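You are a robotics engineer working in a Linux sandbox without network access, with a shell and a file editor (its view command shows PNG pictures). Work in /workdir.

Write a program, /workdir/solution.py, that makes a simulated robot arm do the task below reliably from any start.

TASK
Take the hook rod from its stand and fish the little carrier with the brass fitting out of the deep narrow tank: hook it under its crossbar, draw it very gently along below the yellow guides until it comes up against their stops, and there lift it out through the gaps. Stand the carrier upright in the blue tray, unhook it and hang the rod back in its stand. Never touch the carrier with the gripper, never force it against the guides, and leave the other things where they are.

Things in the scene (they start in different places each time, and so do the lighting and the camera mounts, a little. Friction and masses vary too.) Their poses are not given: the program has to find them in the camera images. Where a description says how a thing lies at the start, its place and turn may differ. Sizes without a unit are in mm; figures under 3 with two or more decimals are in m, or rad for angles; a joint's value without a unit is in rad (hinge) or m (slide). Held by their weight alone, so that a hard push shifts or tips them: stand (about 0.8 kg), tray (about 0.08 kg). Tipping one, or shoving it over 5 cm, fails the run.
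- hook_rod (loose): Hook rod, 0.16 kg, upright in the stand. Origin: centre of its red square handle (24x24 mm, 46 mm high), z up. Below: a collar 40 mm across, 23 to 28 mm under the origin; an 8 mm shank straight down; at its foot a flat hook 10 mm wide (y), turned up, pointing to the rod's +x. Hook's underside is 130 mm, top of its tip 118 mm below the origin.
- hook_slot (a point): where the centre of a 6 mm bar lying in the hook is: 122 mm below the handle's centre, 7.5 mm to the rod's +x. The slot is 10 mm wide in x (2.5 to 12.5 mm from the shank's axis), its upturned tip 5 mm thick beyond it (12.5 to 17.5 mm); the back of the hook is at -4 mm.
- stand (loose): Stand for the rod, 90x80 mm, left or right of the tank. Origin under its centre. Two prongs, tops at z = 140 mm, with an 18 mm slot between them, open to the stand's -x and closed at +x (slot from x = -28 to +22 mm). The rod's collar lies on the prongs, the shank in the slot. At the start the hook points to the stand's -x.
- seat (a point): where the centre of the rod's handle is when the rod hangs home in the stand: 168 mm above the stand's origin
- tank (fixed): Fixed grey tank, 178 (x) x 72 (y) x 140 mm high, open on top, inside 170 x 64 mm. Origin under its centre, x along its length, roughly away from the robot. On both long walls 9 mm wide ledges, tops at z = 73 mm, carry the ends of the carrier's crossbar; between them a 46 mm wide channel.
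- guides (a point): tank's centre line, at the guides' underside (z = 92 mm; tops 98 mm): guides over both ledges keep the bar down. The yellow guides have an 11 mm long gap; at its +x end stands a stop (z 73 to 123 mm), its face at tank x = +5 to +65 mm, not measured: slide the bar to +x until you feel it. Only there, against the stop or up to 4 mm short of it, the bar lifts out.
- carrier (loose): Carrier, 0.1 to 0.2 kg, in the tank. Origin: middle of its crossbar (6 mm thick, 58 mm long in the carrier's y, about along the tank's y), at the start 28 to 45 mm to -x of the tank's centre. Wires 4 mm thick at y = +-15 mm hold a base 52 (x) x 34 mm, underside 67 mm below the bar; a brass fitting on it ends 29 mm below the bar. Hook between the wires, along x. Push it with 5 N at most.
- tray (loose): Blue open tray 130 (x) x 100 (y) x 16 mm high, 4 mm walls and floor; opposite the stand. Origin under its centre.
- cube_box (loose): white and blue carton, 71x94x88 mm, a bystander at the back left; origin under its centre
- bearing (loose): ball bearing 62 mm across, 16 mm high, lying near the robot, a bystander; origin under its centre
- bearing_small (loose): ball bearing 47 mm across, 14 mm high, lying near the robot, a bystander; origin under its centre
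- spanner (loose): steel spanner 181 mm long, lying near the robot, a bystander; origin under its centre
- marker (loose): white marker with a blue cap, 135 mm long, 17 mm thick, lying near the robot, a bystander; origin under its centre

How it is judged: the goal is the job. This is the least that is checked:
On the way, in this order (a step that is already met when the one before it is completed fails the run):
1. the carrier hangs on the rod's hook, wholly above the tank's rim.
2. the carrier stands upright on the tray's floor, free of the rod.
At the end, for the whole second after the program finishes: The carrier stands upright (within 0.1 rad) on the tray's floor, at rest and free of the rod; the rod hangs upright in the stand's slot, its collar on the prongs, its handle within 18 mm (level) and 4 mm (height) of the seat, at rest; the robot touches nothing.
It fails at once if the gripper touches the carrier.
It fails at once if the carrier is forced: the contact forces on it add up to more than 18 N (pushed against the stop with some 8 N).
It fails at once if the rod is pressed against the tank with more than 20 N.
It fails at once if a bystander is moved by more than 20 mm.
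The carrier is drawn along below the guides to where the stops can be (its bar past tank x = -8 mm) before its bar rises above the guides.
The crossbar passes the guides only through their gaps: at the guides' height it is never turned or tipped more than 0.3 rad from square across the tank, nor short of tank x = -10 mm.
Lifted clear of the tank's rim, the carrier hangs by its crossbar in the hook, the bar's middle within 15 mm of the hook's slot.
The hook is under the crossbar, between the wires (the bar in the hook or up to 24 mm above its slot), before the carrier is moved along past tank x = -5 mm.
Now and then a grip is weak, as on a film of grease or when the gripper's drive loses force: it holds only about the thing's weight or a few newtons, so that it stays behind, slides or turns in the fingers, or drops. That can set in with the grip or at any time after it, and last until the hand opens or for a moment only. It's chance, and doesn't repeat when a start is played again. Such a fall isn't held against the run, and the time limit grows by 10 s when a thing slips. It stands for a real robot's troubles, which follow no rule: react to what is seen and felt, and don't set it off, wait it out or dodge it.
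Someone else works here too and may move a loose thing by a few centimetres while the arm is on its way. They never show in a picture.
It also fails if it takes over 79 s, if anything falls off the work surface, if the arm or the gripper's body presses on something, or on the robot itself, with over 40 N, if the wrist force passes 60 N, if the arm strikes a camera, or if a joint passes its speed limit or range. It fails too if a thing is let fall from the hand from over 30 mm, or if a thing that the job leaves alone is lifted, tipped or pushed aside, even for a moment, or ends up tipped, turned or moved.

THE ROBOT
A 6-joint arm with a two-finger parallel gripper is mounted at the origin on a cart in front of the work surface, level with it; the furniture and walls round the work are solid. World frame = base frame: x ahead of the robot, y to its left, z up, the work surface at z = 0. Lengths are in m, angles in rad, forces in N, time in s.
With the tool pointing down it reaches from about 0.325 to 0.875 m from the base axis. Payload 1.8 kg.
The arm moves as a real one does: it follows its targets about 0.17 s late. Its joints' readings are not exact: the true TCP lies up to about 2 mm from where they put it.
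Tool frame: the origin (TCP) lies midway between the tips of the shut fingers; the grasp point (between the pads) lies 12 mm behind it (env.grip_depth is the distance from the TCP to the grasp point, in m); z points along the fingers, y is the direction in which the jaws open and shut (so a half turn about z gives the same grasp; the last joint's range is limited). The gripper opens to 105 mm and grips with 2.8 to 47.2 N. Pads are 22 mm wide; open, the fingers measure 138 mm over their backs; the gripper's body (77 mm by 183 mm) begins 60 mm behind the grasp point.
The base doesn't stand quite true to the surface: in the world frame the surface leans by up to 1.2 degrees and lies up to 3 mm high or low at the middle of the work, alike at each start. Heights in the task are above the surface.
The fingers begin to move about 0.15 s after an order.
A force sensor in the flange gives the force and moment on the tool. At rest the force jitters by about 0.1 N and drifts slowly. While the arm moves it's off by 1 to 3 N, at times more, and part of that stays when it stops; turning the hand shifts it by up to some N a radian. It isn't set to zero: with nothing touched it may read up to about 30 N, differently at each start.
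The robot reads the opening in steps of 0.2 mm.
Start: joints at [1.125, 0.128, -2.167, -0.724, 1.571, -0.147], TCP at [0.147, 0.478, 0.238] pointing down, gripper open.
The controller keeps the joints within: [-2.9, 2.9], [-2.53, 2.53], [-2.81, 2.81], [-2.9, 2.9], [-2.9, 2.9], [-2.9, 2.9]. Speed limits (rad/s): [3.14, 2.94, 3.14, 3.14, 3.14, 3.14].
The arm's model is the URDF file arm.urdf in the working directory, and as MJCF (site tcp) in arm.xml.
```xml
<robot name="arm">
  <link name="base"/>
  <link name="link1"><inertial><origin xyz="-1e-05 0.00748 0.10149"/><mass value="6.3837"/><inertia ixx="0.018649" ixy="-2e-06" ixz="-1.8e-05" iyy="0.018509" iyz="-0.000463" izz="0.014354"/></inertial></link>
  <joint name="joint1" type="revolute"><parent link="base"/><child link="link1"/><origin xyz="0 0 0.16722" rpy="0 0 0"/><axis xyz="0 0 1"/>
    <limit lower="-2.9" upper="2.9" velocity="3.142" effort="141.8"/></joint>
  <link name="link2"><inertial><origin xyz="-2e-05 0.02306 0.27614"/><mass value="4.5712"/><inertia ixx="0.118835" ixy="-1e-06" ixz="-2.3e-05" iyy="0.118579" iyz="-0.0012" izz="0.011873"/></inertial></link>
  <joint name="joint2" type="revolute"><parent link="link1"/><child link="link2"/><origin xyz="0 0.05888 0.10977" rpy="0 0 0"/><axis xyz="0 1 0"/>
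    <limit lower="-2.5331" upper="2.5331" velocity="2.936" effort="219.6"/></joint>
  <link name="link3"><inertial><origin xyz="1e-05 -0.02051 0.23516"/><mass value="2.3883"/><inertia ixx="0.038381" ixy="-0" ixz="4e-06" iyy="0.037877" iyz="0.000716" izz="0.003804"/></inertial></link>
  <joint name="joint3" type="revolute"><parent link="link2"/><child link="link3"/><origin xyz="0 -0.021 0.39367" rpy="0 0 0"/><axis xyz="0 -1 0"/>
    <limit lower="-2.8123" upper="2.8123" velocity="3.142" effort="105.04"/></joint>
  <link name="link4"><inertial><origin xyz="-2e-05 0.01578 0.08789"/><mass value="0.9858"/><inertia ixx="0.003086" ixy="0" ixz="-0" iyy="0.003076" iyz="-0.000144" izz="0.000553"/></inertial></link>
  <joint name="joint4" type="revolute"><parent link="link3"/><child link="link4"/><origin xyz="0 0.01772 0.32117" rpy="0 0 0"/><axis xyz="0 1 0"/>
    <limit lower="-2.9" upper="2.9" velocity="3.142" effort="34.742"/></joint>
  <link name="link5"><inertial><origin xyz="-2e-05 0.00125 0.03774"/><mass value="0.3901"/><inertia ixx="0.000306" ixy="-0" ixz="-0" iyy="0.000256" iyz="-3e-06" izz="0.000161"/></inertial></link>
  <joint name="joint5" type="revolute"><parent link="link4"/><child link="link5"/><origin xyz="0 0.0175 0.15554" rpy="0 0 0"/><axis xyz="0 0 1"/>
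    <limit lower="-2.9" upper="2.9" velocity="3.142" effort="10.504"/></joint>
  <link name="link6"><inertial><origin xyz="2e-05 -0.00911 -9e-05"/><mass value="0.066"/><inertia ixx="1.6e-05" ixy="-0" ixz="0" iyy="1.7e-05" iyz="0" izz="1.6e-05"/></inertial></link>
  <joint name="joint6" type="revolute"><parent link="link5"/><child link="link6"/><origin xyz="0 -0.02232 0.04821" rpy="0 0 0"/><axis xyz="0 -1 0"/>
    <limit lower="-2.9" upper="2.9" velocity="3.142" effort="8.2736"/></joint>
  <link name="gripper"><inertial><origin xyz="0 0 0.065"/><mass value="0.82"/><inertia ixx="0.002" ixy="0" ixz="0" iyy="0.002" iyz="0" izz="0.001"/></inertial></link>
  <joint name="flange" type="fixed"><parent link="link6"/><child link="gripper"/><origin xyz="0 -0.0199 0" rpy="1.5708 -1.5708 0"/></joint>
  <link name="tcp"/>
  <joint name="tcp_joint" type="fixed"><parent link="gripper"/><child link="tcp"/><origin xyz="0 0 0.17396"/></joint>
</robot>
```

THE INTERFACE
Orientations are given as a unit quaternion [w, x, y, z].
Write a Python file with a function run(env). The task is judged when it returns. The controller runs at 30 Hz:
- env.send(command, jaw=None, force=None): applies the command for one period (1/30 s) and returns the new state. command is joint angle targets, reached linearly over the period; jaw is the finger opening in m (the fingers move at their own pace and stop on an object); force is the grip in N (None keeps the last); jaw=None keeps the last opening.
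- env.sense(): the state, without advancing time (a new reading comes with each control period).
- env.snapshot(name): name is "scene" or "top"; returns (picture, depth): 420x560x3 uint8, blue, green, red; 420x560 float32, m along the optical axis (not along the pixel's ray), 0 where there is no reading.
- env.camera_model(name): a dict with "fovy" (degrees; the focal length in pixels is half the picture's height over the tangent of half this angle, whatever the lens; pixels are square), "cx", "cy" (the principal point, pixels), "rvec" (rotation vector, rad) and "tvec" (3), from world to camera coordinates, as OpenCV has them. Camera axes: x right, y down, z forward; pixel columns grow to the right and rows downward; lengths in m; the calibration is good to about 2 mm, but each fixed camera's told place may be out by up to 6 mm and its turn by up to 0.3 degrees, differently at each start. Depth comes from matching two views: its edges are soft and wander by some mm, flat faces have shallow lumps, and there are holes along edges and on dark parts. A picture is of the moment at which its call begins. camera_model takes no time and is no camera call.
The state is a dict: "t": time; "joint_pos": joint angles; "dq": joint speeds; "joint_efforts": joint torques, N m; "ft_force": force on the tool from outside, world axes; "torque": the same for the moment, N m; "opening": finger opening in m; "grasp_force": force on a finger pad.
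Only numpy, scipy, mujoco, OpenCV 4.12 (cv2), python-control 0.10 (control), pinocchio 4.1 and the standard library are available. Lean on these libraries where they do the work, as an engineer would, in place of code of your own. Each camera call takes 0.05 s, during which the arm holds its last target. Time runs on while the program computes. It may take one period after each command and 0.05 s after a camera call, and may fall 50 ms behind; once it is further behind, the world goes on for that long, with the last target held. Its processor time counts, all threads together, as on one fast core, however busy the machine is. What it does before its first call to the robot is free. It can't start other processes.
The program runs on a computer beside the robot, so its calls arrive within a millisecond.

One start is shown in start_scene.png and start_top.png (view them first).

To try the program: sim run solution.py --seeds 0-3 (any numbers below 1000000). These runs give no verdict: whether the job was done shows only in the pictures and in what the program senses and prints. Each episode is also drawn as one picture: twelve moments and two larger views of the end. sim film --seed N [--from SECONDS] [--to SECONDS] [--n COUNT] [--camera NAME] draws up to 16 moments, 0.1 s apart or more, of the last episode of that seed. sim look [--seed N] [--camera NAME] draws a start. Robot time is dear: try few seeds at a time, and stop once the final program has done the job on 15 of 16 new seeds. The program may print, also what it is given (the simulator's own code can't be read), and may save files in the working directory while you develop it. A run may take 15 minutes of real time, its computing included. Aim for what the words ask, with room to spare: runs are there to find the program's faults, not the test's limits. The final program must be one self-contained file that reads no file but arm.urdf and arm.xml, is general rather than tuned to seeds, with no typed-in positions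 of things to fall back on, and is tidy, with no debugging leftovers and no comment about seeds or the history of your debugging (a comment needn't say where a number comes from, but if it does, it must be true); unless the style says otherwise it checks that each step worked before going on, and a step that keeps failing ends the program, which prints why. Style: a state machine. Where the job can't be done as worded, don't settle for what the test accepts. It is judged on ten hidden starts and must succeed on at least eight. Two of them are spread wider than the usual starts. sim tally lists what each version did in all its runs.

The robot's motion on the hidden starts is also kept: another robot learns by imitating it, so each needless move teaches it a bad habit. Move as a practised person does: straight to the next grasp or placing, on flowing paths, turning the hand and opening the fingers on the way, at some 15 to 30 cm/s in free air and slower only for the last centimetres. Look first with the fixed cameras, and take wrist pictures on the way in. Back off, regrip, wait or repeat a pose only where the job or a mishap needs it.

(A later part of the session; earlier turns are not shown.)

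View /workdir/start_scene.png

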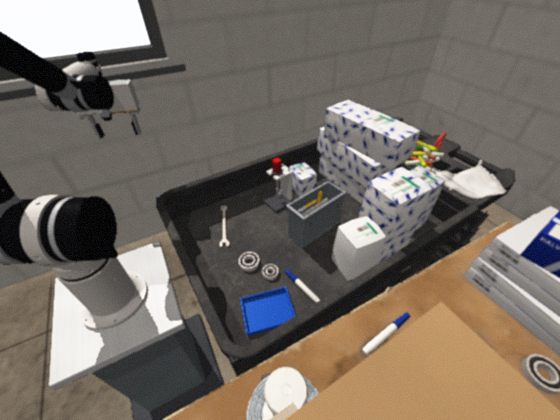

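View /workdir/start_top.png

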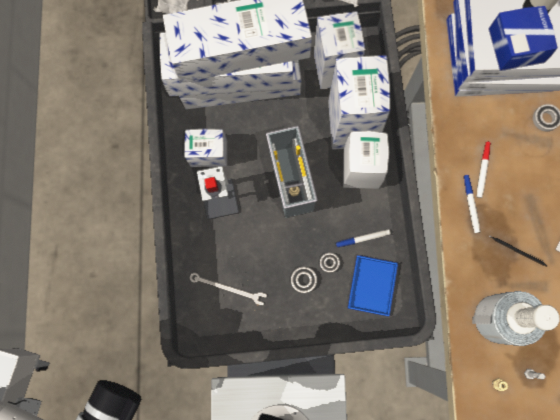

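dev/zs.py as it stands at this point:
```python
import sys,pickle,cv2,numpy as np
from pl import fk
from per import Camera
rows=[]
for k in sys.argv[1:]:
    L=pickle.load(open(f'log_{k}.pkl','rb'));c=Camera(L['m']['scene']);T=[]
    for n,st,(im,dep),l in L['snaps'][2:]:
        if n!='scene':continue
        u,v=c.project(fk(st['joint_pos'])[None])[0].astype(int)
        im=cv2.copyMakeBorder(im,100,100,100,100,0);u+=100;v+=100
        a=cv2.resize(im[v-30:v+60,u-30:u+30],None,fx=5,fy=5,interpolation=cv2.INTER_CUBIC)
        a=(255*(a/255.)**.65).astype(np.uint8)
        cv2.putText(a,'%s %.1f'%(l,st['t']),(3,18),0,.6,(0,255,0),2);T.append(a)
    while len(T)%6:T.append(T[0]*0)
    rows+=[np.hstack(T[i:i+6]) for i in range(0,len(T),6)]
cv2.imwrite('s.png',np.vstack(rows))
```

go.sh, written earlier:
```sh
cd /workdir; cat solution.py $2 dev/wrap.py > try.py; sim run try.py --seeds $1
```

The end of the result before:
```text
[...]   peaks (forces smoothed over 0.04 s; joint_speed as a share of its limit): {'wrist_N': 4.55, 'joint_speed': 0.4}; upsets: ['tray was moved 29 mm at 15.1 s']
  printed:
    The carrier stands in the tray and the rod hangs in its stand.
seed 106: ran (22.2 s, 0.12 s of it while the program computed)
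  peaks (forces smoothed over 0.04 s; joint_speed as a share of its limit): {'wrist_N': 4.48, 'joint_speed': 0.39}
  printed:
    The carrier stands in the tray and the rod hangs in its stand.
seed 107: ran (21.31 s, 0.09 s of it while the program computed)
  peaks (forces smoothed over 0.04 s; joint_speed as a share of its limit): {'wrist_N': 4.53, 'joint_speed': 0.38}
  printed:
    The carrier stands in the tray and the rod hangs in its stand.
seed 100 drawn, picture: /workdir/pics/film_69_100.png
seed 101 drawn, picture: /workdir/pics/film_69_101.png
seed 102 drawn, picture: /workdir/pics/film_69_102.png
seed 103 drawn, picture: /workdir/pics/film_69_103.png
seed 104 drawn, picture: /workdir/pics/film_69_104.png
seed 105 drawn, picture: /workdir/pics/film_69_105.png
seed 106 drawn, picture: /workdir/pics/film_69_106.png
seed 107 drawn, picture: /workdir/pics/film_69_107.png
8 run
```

```bash
cd /workdir; sim film --seed 100 --from 15.5 --to 21.5 --n 16; sim film --seed 101 --from 7.6 --to 11.4 --n 16; sim tally | tail -3
```

View /workdir/pics/film_69_100.png

View /workdir/pics/film_69_101.png

```text
picture: /workdir/pics/part_3_100.png
picture: /workdir/pics/part_4_101.png
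version 10, try.py: 1 runs, on seeds 6; peak wrist force 5 N, highest fall 4 mm, largest shift of a thing to be left alone 0 mm
version 11, dev/cap.py: 20 runs, on seeds 20-39; peak wrist force 0 N, highest fall 0 mm, largest shift of a thing to be left alone 0 mm
version 12, solution.py as it stands: 8 runs, on seeds 100-107; peak wrist force 44 N, highest fall 96 mm, largest shift of a thing to be left alone 3 mm
```

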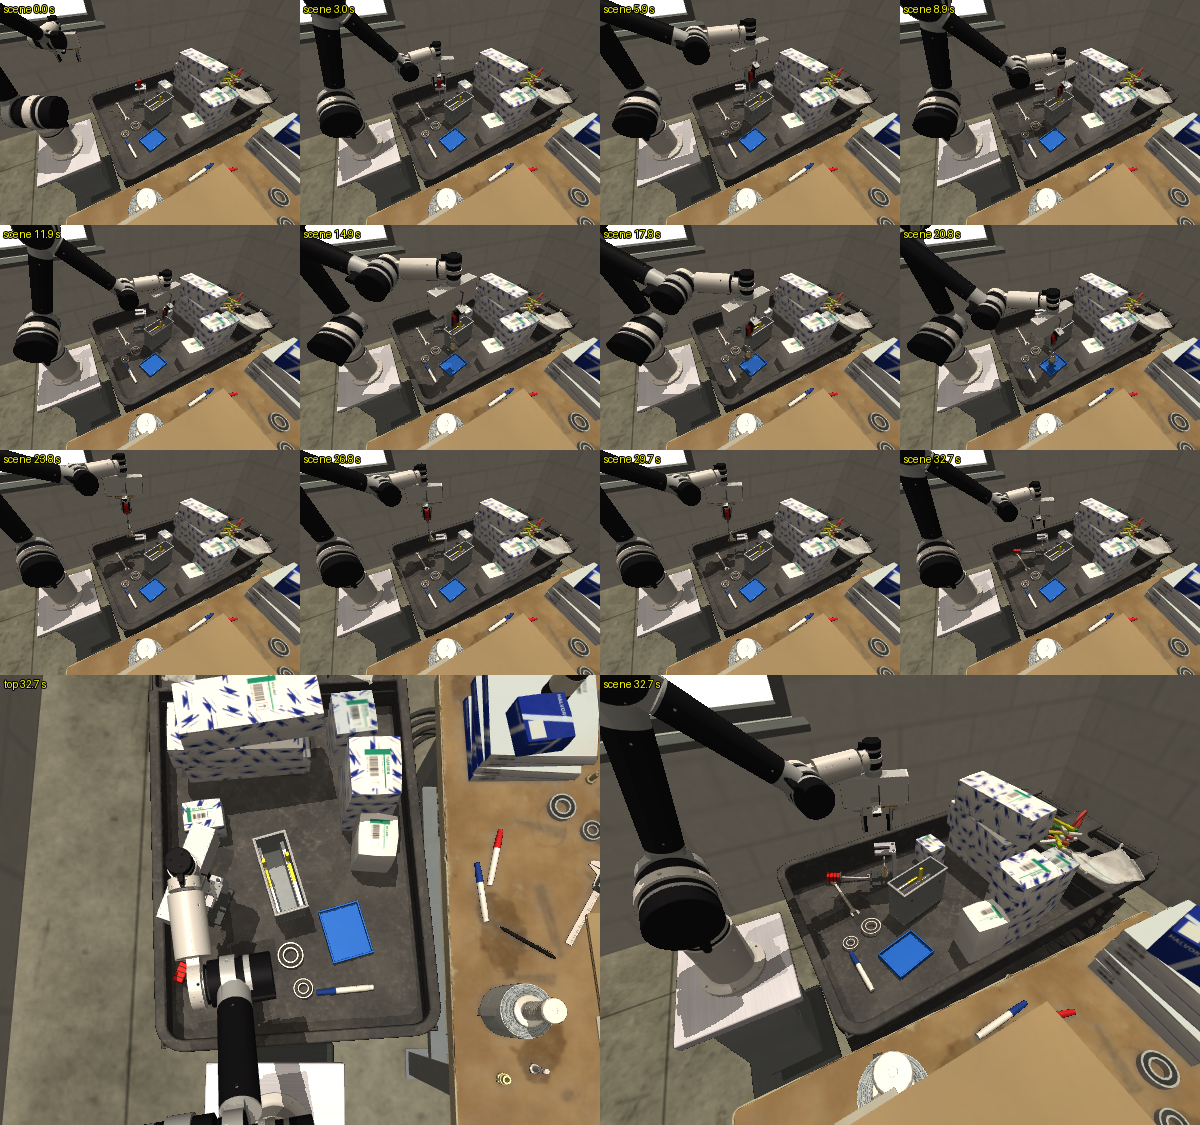

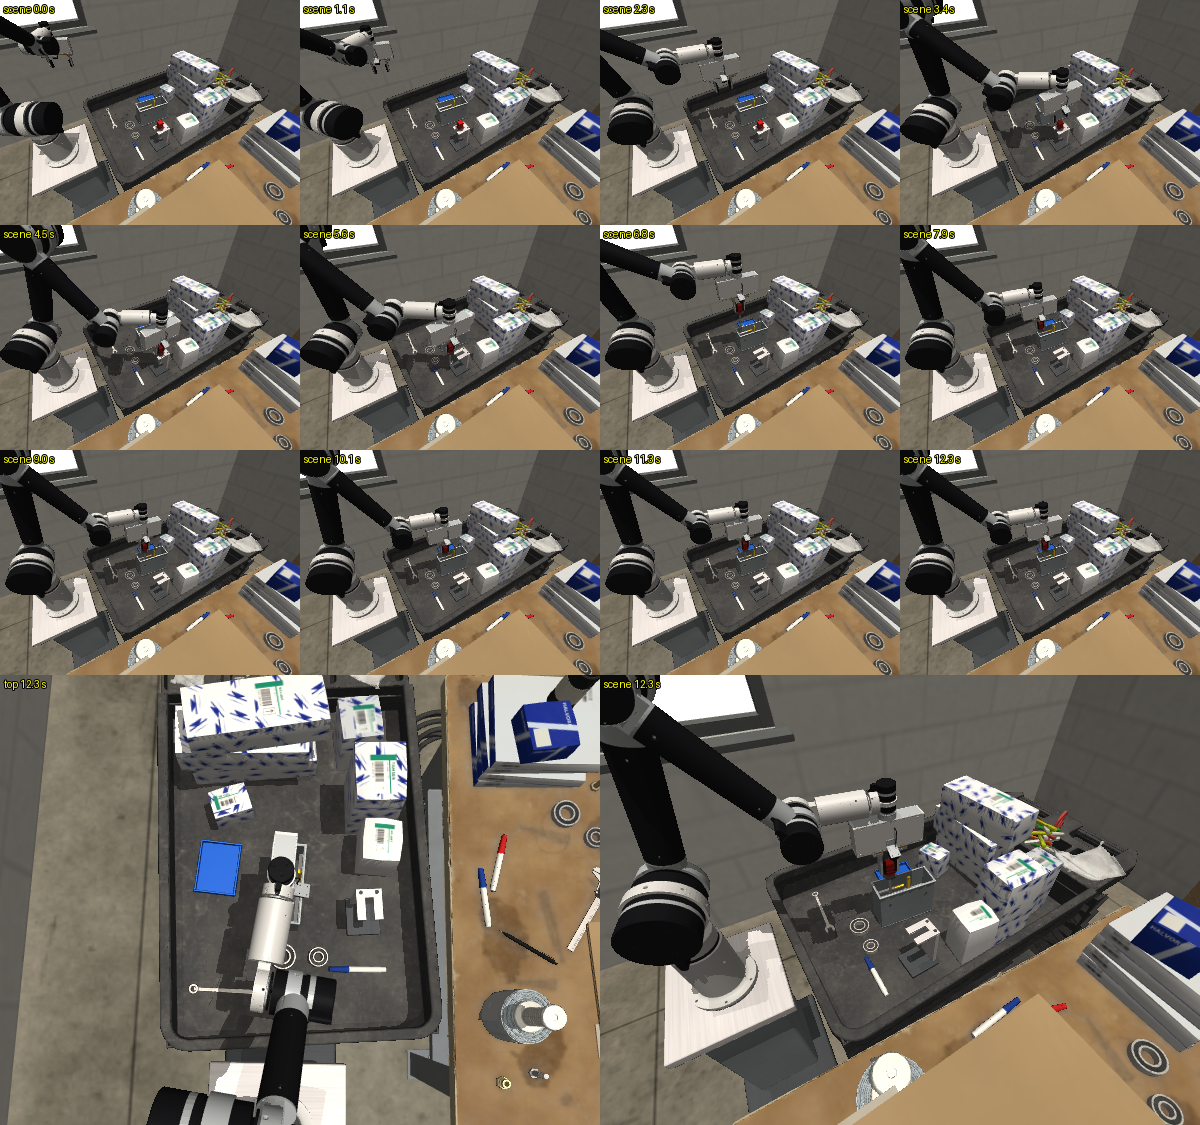

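```bash
cd /workdir/dev; sh go.sh 100,101,104
```

```text
seed 100: ran (36.18 s, 0.1 s of it while the program computed)
  peaks (forces smoothed over 0.04 s; joint_speed as a share of its limit): {'wrist_N': 6.85, 'joint_speed': 0.4}
  printed:
    tank [ 0.5675 -0.0133  0.2938] stand [ 0.5101  0.1543 -0.32  ] tray [ 0.4534 -0.1707  0.3   ] bar -0.028 stop 0.036 side 1 felt +4.2 weight 1.4
    17.6 s: the carrier is still on the hook
    25.1 s: the shank misses the slot
    28.1 s: the shank misses the slot
    29.4 s: the stand was moved
    31.8 s: the shank misses the slot
    Stopped in state enter_slot: the shank misses the slot, again and again.
    log 65899
    3.5:4/-1(15) 4.0:1/-1(15) 6.0:-8/5(15) 8.3:-9/2(15) 11.6:-9/2(15) 13.5:-8/-1(15) 15.2:-9/8(15) 16.0:-8/-23(15) 17.6:none 19.1:none 19.9:2/-30(-15) 21.7:none 23.5:none 24.1:none 25.1:none 26.4:none 26.9:none 28.1:none 29.3:none 30.1:none 30.7:none 31.8:none 33.0:none 33.5:none 34.8:none
    guards straddle 0.1/0.1 take_rod 0.1/0.4 hook 0.2/0.4 draw 0.1/0.4 lift_out 0.6/0.2 set_down 0.1/0.3 enter_slot 1.5/0.3
seed 101: ran (11.64 s, 0.07 s of it while the program computed)
  peaks (forces smoothed over 0.04 s; joint_speed as a share of its limit): {'wrist_N': 22.01, 'joint_speed': 0.32}
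  printed:
    9.1 s: the rod slips under the carrier's weight
    Stopped in state leave_tank: the hook is caught in the tank.
    log 54657
    4.5:3/-2(15) 4.9:-1/-2(15) 6.8:-2/-2(15) 9.1:14/12(15) 9.4:14/1(28)
    guards straddle 0.1/0.3 take_rod 0.1/0.4 hook 0.2/0.3 draw 0.1/0.2 back_out 0.7/1.5 leave_tank 1.3/2.7
seed 104: ran (22.07 s, 0.08 s of it while the program computed)
  peaks (forces smoothed over 0.04 s; joint_speed as a share of its limit): {'wrist_N': 4.6, 'joint_speed': 0.4}
  printed:
    tank [ 0.6924 -0.0386 -0.0813] stand [ 0.6193  0.1552 -0.265 ] tray [ 0.4321 -0.1119 -0.075 ] bar -0.040 stop 0.021 side 1 felt -0.4 weight 1.4
    The carrier stands in the tray and the rod hangs in its stand.
    log 15299
    3.8:-3/0(15) 4.3:-1/0(15) 6.3:-1/1(15) 8.5:-1/1(15) 11.0:-1/-1(15) 12.9:-2/1(15) 14.8:0/3(15) 15.7:-1/3(15) 16.6:0/2(15) 18.2:1/1(15) 18.8:0/-1(15)
    guards straddle 0.1/0.2 take_rod 0.1/0.5 hook 0.2/0.4 draw 0.1/0.4 lift_out 0.2/0.1 set_down 0.3/0.4 enter_slot 0.1/0.1 seat_rod 0.0/0.1
seed 100 drawn, picture: /workdir/pics/film_72_100.png
seed 101 drawn, picture: /workdir/pics/film_72_101.png
seed 104 drawn, picture: /workdir/pics/film_72_104.png
3 run
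```

```bash
cd /workdir/dev; python zs.py 65899 54657; cd ..; sim film --seed 104 --from 16 --to 21 --n 16 | tail -1
```

View /workdir/dev/s.png

```text
picture: /workdir/pics/part_5_104.png
```

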